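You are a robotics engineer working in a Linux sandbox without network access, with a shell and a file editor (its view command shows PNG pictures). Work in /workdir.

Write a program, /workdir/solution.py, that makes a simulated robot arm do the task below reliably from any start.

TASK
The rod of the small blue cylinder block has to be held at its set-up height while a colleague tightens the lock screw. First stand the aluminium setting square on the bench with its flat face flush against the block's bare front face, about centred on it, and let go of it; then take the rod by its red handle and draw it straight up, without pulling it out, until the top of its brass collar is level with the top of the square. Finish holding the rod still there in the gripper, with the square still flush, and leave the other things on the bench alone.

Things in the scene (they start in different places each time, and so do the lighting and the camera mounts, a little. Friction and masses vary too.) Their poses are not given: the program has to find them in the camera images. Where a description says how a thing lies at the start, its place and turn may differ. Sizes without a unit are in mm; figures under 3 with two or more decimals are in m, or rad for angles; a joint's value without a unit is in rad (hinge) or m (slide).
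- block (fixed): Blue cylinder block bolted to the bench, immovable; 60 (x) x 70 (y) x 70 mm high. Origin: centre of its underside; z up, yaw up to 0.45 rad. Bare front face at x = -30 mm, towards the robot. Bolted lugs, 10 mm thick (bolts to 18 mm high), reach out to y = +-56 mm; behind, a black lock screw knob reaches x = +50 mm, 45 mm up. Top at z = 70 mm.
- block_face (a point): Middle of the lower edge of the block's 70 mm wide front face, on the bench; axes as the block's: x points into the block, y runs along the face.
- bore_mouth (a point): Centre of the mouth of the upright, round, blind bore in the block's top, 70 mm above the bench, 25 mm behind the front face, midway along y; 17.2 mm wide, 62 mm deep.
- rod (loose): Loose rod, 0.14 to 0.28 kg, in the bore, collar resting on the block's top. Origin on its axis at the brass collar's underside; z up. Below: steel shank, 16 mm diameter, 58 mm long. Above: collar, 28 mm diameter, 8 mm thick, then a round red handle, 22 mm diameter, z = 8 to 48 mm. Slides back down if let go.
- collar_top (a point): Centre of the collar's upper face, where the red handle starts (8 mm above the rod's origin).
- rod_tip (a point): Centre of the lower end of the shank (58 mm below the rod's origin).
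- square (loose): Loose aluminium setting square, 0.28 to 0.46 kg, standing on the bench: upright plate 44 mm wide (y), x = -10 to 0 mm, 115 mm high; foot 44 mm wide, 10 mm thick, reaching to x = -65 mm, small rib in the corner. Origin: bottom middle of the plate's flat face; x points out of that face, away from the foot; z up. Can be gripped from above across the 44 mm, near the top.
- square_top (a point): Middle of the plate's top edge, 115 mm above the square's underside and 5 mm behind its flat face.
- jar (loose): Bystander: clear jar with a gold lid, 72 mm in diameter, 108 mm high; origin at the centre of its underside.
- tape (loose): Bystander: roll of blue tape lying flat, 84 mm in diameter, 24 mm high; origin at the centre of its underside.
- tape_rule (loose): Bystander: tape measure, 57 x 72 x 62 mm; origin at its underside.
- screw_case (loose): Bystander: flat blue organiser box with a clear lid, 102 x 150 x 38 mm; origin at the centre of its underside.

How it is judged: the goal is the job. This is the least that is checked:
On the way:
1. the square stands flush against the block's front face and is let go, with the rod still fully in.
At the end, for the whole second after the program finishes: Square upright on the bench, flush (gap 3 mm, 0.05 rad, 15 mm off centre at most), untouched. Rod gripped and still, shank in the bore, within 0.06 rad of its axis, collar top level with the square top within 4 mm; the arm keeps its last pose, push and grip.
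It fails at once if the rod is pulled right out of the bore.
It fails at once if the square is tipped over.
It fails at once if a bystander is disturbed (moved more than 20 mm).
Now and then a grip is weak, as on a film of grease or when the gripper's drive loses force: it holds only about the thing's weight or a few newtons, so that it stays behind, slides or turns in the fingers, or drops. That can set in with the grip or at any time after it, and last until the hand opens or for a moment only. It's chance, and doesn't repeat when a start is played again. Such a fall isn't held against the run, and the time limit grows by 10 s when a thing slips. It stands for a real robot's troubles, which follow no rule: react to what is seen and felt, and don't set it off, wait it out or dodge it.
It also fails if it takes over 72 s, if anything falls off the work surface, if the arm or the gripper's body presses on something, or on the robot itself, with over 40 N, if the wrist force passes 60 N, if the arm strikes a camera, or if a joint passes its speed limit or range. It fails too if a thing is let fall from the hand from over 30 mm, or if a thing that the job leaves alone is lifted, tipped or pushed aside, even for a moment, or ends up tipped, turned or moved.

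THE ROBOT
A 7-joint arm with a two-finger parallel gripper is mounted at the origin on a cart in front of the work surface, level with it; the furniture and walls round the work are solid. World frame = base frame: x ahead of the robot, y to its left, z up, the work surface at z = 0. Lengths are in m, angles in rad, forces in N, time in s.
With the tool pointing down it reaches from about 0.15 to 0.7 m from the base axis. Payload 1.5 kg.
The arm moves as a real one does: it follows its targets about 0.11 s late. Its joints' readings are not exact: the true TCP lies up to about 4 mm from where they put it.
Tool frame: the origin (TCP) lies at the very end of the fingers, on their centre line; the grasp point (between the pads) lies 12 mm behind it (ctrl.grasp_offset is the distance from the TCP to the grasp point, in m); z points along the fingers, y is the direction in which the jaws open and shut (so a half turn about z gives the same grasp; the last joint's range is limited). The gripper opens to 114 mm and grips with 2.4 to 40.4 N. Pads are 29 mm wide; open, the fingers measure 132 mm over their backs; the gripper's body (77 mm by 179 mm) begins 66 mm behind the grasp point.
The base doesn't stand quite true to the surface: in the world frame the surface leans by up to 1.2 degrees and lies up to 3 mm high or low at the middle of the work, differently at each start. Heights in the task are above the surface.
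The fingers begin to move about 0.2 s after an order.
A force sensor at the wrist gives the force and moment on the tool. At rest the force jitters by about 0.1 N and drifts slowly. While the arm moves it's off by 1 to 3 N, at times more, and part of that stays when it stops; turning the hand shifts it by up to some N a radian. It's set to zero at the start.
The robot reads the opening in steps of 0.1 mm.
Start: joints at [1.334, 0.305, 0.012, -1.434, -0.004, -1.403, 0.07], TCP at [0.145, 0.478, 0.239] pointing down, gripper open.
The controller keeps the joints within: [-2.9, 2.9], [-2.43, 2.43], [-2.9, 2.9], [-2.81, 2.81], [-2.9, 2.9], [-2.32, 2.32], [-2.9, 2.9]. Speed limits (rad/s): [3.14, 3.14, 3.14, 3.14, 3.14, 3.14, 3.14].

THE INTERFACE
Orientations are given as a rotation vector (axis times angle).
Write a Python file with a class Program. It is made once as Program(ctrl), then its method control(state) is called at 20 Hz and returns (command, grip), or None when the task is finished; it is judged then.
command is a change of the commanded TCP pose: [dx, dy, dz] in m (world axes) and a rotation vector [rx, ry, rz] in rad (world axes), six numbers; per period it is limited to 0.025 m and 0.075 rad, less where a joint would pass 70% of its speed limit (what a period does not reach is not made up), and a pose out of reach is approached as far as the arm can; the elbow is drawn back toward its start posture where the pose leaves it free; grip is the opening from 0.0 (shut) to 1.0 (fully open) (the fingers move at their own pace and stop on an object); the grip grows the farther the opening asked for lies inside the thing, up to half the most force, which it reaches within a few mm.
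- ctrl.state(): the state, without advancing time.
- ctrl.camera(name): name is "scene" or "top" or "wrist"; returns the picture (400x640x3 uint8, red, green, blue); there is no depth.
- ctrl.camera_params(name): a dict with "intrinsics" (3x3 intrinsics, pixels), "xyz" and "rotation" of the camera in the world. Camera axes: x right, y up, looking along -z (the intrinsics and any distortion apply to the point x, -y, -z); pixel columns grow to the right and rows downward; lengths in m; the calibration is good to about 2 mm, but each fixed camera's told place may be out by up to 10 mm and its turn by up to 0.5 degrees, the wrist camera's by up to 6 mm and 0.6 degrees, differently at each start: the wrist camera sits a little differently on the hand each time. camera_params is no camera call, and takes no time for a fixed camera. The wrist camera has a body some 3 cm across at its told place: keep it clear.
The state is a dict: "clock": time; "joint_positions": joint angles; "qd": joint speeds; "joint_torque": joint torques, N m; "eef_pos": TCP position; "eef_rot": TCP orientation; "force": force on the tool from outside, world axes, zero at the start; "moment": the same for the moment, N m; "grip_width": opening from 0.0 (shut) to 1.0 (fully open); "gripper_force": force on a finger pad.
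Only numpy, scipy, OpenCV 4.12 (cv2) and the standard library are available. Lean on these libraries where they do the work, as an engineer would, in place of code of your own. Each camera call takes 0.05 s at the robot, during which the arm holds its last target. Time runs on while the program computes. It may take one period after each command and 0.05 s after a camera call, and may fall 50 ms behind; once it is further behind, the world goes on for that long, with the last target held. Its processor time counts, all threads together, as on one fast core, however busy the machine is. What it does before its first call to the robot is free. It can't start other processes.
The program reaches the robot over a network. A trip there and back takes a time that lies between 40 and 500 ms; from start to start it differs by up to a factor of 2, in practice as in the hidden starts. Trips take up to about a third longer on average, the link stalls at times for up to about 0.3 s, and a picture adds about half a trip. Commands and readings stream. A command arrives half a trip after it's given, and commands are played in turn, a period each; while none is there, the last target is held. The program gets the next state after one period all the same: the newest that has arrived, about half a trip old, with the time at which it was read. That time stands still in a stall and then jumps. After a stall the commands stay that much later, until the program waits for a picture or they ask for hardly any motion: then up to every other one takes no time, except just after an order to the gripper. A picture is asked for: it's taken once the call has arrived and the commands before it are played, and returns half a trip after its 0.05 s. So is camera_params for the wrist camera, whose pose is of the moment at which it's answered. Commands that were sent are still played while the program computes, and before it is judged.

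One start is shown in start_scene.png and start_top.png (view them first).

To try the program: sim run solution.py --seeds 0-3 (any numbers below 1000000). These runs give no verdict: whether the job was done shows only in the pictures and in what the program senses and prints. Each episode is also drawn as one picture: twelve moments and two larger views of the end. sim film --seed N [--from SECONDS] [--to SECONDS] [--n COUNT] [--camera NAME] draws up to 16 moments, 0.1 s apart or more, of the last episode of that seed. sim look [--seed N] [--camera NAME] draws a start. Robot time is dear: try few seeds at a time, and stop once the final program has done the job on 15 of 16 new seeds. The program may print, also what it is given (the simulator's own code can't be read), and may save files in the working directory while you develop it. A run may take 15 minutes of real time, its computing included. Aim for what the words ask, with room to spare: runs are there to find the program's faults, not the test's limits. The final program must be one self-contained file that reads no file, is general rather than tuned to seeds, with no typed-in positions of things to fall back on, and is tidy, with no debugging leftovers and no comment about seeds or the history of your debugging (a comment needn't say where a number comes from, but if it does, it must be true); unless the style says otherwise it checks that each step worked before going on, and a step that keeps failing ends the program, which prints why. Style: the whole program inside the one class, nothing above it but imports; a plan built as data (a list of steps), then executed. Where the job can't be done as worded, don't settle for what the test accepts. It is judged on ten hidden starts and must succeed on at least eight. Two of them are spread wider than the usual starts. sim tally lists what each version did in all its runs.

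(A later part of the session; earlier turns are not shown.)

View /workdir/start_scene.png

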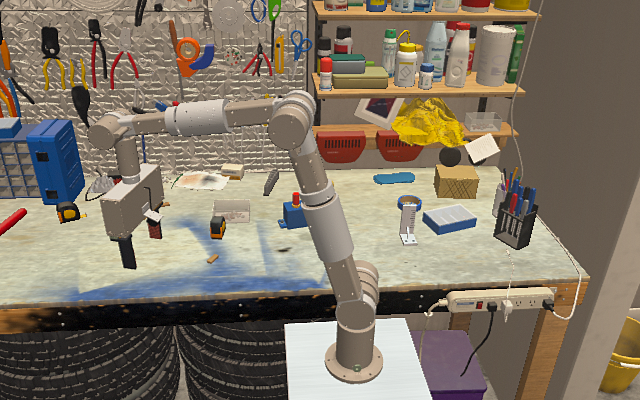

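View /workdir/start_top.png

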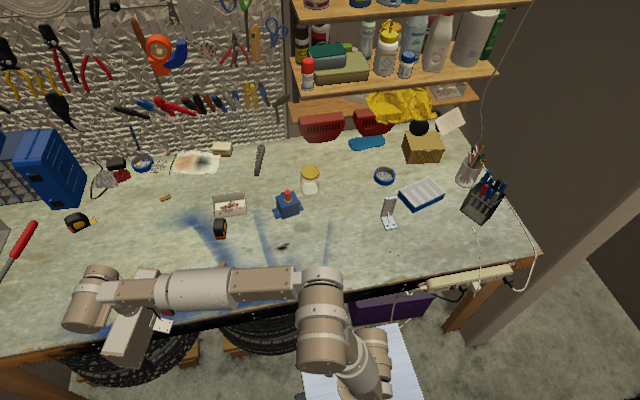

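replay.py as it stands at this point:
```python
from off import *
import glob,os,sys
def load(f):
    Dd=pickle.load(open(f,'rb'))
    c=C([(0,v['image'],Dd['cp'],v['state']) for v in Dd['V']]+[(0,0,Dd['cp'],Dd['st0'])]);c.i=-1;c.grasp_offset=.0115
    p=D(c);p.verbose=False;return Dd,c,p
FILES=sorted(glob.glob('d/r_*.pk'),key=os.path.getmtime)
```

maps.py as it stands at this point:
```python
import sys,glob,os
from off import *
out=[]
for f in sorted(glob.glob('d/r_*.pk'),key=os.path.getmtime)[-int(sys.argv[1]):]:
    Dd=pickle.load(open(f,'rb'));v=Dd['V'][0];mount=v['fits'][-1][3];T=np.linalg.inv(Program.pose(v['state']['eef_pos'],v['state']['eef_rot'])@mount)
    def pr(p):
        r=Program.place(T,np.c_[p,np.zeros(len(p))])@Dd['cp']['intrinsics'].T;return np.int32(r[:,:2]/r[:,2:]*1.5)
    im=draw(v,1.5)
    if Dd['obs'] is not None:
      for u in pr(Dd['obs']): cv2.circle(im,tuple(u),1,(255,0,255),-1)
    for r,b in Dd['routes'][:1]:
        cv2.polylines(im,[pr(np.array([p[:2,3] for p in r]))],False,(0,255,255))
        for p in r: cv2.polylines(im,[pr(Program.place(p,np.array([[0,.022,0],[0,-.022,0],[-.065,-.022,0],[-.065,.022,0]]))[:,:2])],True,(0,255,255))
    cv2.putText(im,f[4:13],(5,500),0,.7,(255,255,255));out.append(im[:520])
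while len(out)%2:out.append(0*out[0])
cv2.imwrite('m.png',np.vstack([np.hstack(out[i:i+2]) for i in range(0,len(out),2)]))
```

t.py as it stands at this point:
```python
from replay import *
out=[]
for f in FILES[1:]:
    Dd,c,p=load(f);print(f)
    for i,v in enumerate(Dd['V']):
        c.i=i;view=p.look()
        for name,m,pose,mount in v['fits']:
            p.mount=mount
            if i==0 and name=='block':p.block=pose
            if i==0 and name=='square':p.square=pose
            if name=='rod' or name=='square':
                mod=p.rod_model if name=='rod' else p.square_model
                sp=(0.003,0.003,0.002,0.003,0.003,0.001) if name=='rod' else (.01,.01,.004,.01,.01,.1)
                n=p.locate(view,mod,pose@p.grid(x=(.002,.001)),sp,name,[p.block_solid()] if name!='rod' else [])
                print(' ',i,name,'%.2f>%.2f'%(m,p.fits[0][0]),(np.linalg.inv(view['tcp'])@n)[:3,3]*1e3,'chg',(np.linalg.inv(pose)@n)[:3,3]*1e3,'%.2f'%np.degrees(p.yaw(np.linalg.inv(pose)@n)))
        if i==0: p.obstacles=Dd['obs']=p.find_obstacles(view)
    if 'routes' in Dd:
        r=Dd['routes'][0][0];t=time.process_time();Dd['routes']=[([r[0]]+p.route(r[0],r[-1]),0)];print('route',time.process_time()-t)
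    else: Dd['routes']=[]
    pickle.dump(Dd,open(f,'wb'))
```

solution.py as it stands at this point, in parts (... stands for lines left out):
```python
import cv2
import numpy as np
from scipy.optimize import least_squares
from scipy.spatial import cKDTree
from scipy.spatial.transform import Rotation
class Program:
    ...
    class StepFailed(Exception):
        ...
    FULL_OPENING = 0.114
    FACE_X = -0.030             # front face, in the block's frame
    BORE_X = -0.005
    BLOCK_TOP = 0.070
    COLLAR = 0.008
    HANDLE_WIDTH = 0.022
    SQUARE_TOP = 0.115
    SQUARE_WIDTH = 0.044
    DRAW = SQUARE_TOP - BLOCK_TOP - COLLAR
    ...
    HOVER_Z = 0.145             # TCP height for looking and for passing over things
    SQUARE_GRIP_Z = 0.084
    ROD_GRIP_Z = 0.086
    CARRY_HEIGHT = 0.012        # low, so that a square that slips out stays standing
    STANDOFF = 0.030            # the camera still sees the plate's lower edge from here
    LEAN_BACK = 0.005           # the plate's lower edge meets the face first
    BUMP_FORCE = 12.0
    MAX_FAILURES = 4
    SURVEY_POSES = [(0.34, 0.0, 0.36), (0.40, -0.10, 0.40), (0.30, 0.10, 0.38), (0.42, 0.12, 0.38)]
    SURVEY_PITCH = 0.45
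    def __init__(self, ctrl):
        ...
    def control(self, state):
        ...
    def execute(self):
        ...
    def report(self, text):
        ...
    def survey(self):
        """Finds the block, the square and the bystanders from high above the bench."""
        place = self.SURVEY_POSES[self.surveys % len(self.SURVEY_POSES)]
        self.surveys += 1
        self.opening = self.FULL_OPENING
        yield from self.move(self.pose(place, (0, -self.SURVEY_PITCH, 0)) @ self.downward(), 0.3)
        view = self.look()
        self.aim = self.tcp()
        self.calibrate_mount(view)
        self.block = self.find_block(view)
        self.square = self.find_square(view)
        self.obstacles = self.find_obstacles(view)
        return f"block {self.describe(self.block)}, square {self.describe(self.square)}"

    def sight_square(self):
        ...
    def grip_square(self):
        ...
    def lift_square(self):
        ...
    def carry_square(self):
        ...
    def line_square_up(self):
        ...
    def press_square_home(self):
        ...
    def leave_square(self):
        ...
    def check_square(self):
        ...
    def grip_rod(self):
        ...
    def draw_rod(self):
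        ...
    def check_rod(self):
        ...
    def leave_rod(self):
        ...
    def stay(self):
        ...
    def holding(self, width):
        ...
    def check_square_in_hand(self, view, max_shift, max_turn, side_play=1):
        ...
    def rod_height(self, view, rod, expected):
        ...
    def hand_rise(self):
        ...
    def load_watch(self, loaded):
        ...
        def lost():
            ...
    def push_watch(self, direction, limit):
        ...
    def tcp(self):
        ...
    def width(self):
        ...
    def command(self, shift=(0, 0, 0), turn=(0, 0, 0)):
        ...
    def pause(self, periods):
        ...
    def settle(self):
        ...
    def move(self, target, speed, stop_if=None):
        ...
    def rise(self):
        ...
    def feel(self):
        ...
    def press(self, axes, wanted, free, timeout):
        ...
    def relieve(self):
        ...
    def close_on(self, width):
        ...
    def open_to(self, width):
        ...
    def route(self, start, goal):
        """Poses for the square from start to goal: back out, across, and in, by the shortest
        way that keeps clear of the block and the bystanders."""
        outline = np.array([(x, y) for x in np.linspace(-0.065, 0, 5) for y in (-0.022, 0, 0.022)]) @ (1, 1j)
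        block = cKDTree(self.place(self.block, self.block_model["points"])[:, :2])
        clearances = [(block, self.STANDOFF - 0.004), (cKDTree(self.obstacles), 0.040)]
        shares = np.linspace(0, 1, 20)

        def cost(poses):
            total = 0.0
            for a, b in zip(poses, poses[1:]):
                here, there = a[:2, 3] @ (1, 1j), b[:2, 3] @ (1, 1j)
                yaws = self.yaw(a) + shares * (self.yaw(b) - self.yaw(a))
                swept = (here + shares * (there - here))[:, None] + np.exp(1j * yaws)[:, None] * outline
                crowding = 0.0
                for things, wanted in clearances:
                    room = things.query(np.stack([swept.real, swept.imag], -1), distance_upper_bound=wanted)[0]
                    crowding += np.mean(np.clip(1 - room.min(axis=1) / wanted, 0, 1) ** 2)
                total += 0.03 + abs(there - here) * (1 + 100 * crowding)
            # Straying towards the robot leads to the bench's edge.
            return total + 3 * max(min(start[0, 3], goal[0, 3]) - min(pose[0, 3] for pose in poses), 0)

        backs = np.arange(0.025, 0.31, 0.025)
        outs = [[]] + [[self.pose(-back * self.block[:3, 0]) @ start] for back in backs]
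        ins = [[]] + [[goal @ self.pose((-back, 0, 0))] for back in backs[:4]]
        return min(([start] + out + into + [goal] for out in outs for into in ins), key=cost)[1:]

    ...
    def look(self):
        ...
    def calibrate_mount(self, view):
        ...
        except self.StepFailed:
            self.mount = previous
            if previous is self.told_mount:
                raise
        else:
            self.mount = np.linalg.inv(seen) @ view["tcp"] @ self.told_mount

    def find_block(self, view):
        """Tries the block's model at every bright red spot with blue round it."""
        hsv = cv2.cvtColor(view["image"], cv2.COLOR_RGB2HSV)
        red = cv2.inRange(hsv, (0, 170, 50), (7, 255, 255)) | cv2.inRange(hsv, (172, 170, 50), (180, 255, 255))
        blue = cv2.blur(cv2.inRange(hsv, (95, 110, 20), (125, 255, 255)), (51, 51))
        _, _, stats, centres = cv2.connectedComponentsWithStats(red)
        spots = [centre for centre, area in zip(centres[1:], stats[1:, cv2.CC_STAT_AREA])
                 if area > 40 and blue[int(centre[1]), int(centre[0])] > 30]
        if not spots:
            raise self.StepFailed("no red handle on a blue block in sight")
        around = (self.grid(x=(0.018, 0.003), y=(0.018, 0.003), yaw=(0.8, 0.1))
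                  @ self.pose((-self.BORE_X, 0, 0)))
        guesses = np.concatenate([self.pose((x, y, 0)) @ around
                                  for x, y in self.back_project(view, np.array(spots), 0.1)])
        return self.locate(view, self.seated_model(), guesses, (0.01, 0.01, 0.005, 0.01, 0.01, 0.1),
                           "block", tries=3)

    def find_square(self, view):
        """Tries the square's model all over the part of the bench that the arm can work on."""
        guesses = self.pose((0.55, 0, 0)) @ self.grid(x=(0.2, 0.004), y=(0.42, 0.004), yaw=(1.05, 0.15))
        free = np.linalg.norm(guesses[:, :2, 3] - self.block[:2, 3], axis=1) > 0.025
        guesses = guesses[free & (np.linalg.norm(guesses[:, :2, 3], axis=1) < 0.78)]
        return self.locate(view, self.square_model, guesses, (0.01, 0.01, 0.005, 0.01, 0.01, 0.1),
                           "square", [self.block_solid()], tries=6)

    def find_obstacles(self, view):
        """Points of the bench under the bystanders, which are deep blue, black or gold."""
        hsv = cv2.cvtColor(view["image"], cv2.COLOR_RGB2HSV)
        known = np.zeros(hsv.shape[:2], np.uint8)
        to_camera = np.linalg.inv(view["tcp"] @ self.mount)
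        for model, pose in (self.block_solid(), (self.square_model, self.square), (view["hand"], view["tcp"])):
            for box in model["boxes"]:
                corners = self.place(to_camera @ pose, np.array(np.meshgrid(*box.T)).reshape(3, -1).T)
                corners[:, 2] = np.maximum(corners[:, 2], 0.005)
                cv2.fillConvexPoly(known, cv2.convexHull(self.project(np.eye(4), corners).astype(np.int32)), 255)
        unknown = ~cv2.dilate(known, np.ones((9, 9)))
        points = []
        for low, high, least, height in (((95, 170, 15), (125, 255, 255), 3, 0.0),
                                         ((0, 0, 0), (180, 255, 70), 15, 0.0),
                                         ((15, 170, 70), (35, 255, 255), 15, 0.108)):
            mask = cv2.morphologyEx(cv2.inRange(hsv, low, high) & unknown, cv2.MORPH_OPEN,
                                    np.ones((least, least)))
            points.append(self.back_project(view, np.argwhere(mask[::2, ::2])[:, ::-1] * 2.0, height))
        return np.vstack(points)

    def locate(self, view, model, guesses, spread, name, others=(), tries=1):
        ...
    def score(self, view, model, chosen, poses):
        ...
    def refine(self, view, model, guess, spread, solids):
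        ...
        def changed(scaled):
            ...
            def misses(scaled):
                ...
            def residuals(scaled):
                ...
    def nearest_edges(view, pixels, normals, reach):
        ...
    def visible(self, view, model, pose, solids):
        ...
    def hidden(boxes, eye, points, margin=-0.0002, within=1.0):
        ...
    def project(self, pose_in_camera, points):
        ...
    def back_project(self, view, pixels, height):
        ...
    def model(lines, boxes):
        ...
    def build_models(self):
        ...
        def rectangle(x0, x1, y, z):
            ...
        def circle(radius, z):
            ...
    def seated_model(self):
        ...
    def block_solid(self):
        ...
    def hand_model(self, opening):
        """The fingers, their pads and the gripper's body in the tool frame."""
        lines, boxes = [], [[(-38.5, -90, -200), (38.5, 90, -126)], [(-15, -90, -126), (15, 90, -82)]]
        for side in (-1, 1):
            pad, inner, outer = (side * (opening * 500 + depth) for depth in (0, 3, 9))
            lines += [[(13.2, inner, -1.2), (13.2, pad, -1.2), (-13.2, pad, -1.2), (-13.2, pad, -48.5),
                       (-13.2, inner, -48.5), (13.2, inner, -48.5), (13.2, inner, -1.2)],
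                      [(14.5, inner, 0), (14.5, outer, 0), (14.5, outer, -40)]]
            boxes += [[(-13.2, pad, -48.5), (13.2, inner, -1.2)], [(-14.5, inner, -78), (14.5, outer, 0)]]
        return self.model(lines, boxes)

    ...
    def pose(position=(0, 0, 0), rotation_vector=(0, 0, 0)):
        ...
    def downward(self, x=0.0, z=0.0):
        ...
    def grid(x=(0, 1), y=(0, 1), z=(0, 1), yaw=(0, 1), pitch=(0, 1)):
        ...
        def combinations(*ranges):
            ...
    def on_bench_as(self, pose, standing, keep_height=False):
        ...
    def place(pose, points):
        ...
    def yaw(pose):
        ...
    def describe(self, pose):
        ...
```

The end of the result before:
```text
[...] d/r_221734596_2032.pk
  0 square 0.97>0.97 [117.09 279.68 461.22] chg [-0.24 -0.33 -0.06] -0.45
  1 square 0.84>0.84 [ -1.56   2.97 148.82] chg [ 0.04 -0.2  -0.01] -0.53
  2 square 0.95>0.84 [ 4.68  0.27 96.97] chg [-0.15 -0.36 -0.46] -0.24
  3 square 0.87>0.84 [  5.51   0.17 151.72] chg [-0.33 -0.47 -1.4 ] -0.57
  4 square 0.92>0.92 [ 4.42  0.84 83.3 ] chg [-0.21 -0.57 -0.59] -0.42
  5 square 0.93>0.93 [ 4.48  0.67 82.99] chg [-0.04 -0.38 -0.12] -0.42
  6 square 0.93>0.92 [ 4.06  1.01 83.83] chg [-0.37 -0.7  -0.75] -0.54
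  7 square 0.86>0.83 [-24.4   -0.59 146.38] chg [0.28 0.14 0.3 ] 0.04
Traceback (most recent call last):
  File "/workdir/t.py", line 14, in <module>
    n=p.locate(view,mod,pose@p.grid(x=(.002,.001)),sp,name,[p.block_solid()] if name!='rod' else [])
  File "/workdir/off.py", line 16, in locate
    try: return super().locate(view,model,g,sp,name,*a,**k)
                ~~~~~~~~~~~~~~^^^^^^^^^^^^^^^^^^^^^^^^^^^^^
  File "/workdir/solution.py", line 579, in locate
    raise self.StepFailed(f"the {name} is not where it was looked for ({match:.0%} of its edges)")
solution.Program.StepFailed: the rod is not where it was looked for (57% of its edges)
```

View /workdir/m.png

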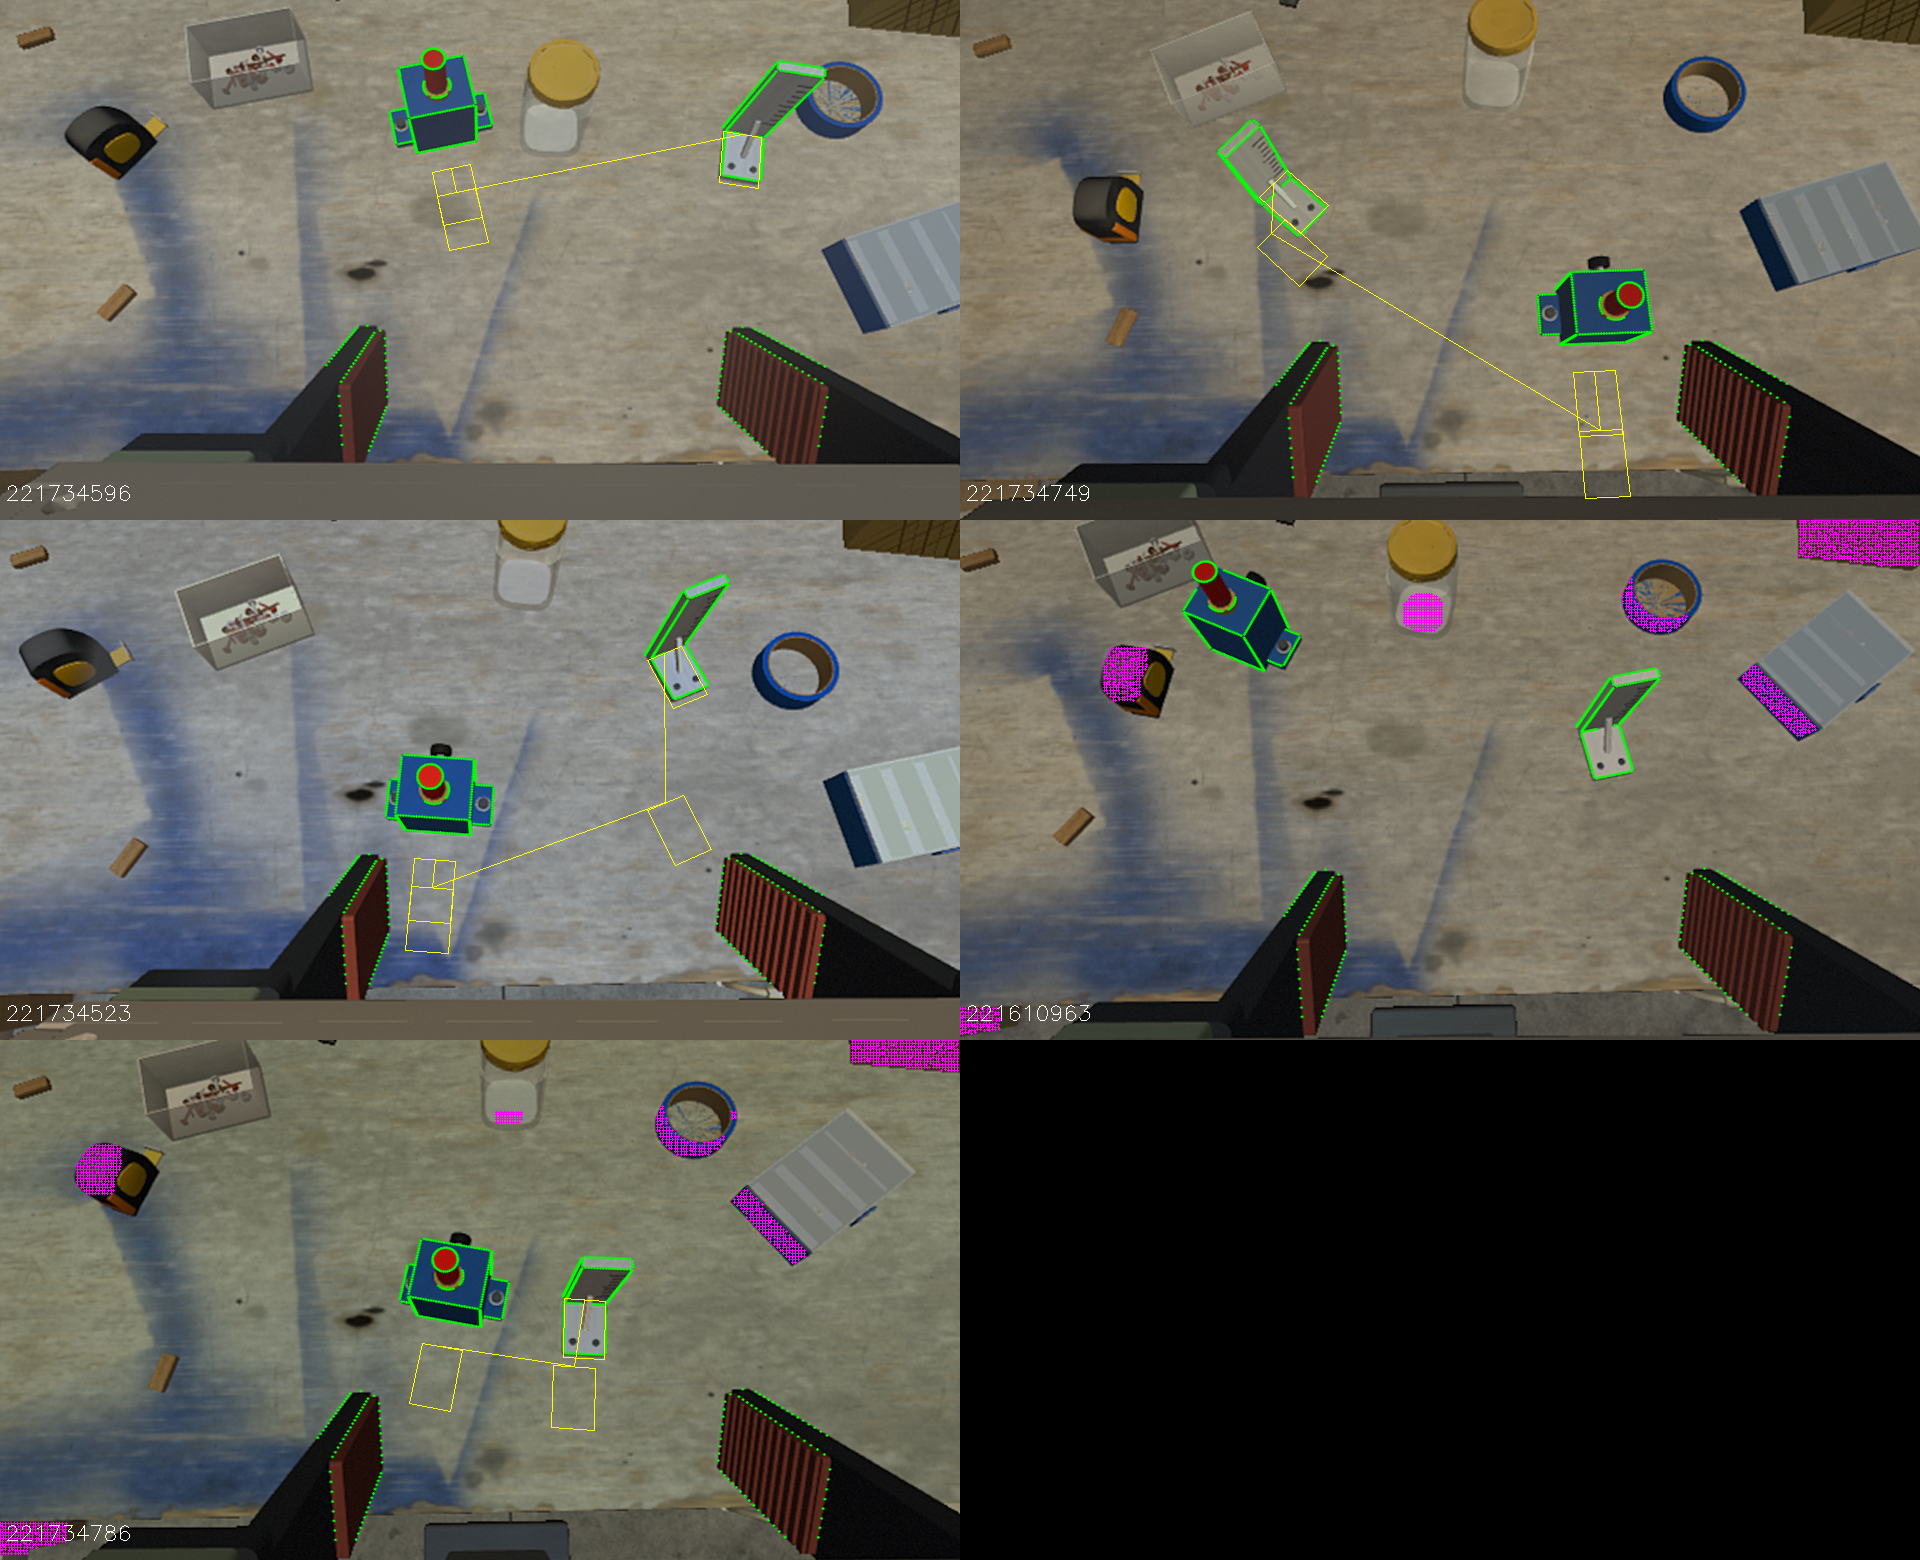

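```bash
cd /workdir; cat > t2.py <<'E'
from replay import *
o=[]
for t,i in (('221734596',8),('221734596',9),('221734596',7)):
    Dd,c,p=load(glob.glob('d/r_%s*'%t)[0]);c.i=i;view=p.look();name,m,pose,p.mount=Dd['V'][i]['fits'][0]
    try:p.locate(view,p.rod_model,pose@p.grid(x=(.002,.001)),(0.003,0.003,0.002,0.003,0.003,0.001),'rod')
    except Exception as e:print(e)
    o.append(draw(view,6)[200*6:308*6,310*6:418*6])
cv2.imwrite('m.png',np.hstack(o))
for f in FILES[1:]:
    im=pickle.load(open(f,'rb'))['V'][0]['image'];h=cv2.cvtColor(im,cv2.COLOR_RGB2HSV)
    b=(h[...,0]>95)&(h[...,0]<125)
    print(f,'stain S,V',np.percentile(h[150:310,:190,1][b[150:310,:190]],[50,99,100]),np.percentile(h[150:310,:190,2],[0.1,1,50]),'right S',np.percentile(h[:230,430:,1][b[:230,430:]&(h[:230,430:,2]<110)],[10,50,90]),'bench',np.median(h[100:200,200:420].reshape(-1,3),axis=0))
E
python3 t2.py
```

View /workdir/m.png

```text
the rod is not where it was looked for (57% of its edges)
the rod is not where it was looked for (24% of its edges)
d/r_221734596_2032.pk stain S,V [ 49. 107. 113.] [ 32.  38. 119.] right S [ 68. 116. 133.] bench [ 22.  36. 146.]
d/r_221734749_2035.pk stain S,V [ 50. 100. 138.] [ 13.  22. 108.] right S [ 96. 189. 228.] bench [ 20.  55. 135.]
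d/r_221734523_2034.pk stain S,V [ 68. 135. 141.] [ 24.  29. 132.] right S [ 58. 211. 244.] bench [ 80.   6. 142.]
d/r_221610963_1940.pk stain S,V [ 57. 111. 117.] [ 21.  78. 105.] right S [ 56. 214. 242.] bench [ 21.  48. 129.]
d/r_221734786_2033.pk stain S,V [ 73. 121. 126.] [ 15.  74. 104.] right S [ 83. 215. 249.] bench [ 33.  42. 121.]
```

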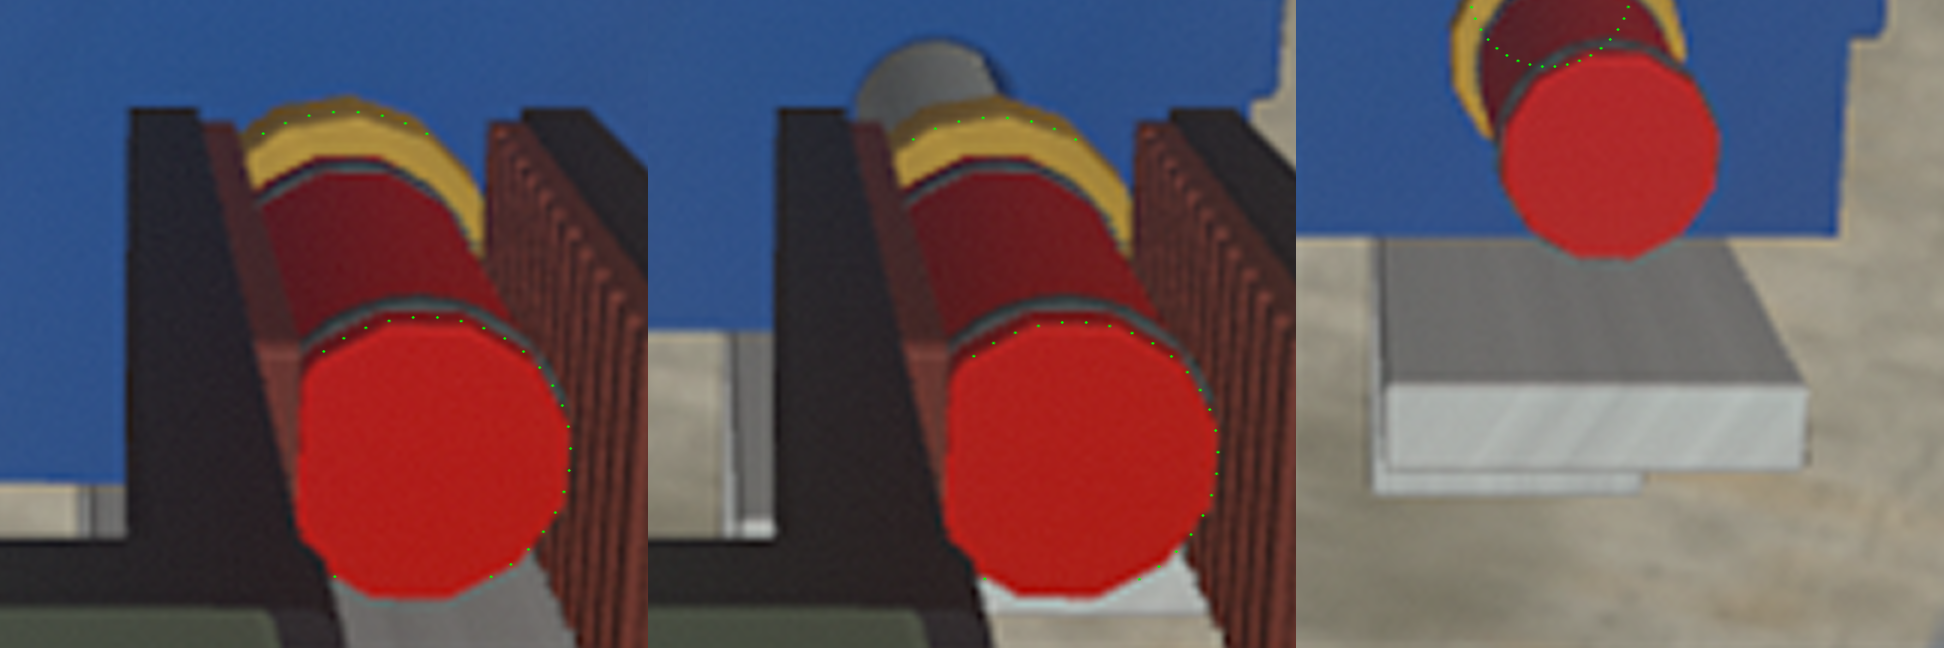

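```bash
cd /workdir; python3 - <<'E'
exec(open('ed.py').read())
rep("[[(-38.5, -90, -200), (38.5, 90, -126)], [(-15, -90, -126), (15, 90, -82)]]","[[(-38.5, -90, -200), (38.5, 90, -126)]]")
rep("""[(-14.5, inner, -78), (14.5, outer, 0)]]""","""[(-14.5, inner, -82), (14.5, outer, 0)],
                      [(-15, pad, -126), (15, outer + 20 * side, -82)]]""")
between("    def find_block","    def find_obstacles",'''    def search_bench(self, view, model, name, turn, others=()):
        """Tries a model all over the part of the bench that the arm can work on."""
        guesses = self.pose((0.55, 0, 0)) @ self.grid(x=(0.2, 0.004), y=(0.42, 0.004), yaw=(turn, 0.12))
        guesses = guesses[np.linalg.norm(guesses[:, :2, 3], axis=1) < 0.78]
        return self.locate(view, model, guesses, (0.01, 0.01, 0.005, 0.01, 0.01, 0.1), name, others, tries=8)

''')
rep("self.find_block(view)",'self.search_bench(view, self.seated_model(), "block", 0.72)')
rep("self.find_square(view)",'self.search_bench(view, self.square_model, "square", 1.44, [self.block_solid()])')
rep('''        hsv = cv2.cvtColor(view["image"], cv2.COLOR_RGB2HSV)
        known''','''        haze = np.percentile(view["image"][::2, ::2].reshape(-1, 3), 0.5, axis=0)
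        hsv = cv2.cvtColor(np.clip(view["image"] - haze, 0, 255).astype(np.uint8), cv2.COLOR_RGB2HSV)
        known''')
between("        points = []\n        for low","        return np.vstack(points)",'''        blue = cv2.inRange(hsv, (95, 180, 10), (125, 255, 255))
        gold = cv2.inRange(hsv, (15, 170, 60), (35, 255, 255))
        black_or_orange = cv2.inRange(hsv, (0, 0, 0), (180, 255, 60)) | cv2.inRange(hsv, (0, 170, 0), (35, 255, 255))
        points = []
        # Opening a mask drops the bench's stains, which are narrower than the things.
        for mask, least, height in ((blue, 3, 0.0), (black_or_orange, 17, 0.0), (gold, 9, self.JAR_TOP)):
            mask = cv2.morphologyEx(mask, cv2.MORPH_CLOSE, np.ones((3, 3))) & unknown
            mask = cv2.morphologyEx(mask, cv2.MORPH_OPEN, cv2.getStructuringElement(cv2.MORPH_ELLIPSE, (least, least)))
            points.append(self.back_project(view, np.argwhere(mask[::2, ::2])[:, ::-1] * 2.0, height))
''')
rep("    DRAW =","    JAR_TOP = 0.108\n    DRAW =")
rep("(cKDTree(self.obstacles), 0.040)","(cKDTree(self.obstacles), 0.045)")
save()
E
sed -i "s/^        if i==0: p.obstacles=/        if i==0: t=time.process_time();b=p.search_bench(view,p.seated_model(),'b',.72);print('B',np.array([x[0] for x in p.fits]),(b-p.block)[:3,3]*1e3);b=p.search_bench(view,p.square_model,'s',1.44,[p.block_solid()]);print('S',np.array([x[0] for x in p.fits]),(b-p.square)[:3,3]*1e3,time.process_time()-t)\n&/; s/if 'routes' in Dd:/if Dd.get('routes'):/; s/for f in FILES\[1:\]/for f in [f for f in FILES if '2214' not in f]/" t.py; OPENBLAS_NUM_THREADS=1 python3 t.py | grep -v square; python3 maps.py 5
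```

View /workdir/m.png

```text
d/r_221734596_2032.pk
B [0.97 0.35 0.36 0.42 0.36 0.32 0.36 0.31] [-0.1  -0.01  0.15]
S [0.97 0.5  0.47 0.37 0.52 0.29 0.52 0.43] [-0.45  0.09  0.49] 0.9232167549999999
  8 rod 0.77>0.86 [-2.41  0.16 15.91] chg [-0.57 -0.5  -0.44] -0.00
  9 rod 0.77>0.94 [-2.61  0.29 16.37] chg [-0.79 -0.66 -0.98] 0.00
  10 rod 0.78>0.94 [-2.6   0.25 16.26] chg [-0.77 -0.64 -0.95] 0.00
route 0.029915961000000157
d/r_221734749_2035.pk
B [0.95 0.43 0.55 0.45 0.32 0.42 0.41 0.4 ] [-0.02  0.04  0.37]
S [0.87 0.29 0.36 0.32 0.48 0.36 0.68 0.41] [ 1.19 -0.51 -1.09] 0.8572592300000001
  8 rod 0.94>0.97 [-2.59  0.38 17.06] chg [ 0.42 -0.02  0.79] -0.00
  9 rod 0.84>1.00 [-2.83  0.47 17.73] chg [ 0.27 -0.11  0.69] -0.00
  10 rod 0.81>0.97 [-2.83  0.47 17.74] chg [ 0.26 -0.11  0.68] -0.00
route 0.042532097000000046
d/r_221734523_2034.pk
B [0.9  0.45 0.37 0.48 0.32 0.28 0.4  0.41] [-0.14 -0.04  0.53]
S [0.84 0.4  0.53 0.34 0.51 0.47 0.4  0.41] [-0.11 -0.27  0.16] 0.7513645100000002
  6 rod 0.74>0.98 [-2.8   0.09 16.03] chg [-0.43 -0.38 -0.16] -0.00
  7 rod 0.83>0.98 [-2.51  0.15 17.36] chg [-0.12 -0.37  0.06] -0.00
  9 rod 0.77>1.00 [-2.45  0.13 15.61] chg [-0.27 -0.36  0.21] -0.00
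  10 rod 0.73>0.98 [-2.25  0.15 16.22] chg [ 0.   -0.43 -0.51] -0.00
  11 rod 0.70>0.98 [-2.28  0.13 16.24] chg [-0.02 -0.41 -0.59] -0.00
route 0.028550591000000125
d/r_221610963_1940.pk
B [0.89 0.4  0.32 0.32 0.39 0.31 0.4  0.29] [-0.2  -0.11  0.28]
S [0.99 0.43 0.36 0.29 0.47 0.42 0.32 0.34] [-0.41  0.21  0.64] 0.8539179189999997
  6 rod 0.94>1.00 [-0.6   0.34 16.86] chg [ 0.47 -0.06  0.81] 0.00
  7 rod 0.90>1.00 [-0.76  0.42 17.39] chg [ 0.37 -0.07  0.74] -0.00
  8 rod 0.93>1.00 [-0.74  0.43 17.36] chg [ 0.38 -0.08  0.76] -0.00
d/r_221734786_2033.pk
B [0.89 0.42 0.38 0.29 0.29 0.27 0.27 0.28] [-0.17 -0.08  0.43]
S [0.97 0.37 0.44 0.38 0.23 0.27 0.36 0.28] [-0.38  0.15  1.07] 0.7108674940000004
  6 rod 0.91>1.00 [-2.56  0.24 16.47] chg [0.51 0.02 1.02] -0.00
  7 rod 0.82>1.00 [-2.74  0.35 17.01] chg [ 0.37 -0.06  0.84] -0.00
  8 rod 0.85>1.00 [-2.72  0.35 16.97] chg [ 0.39 -0.06  0.81] -0.00
route 0.037366734999999984
```

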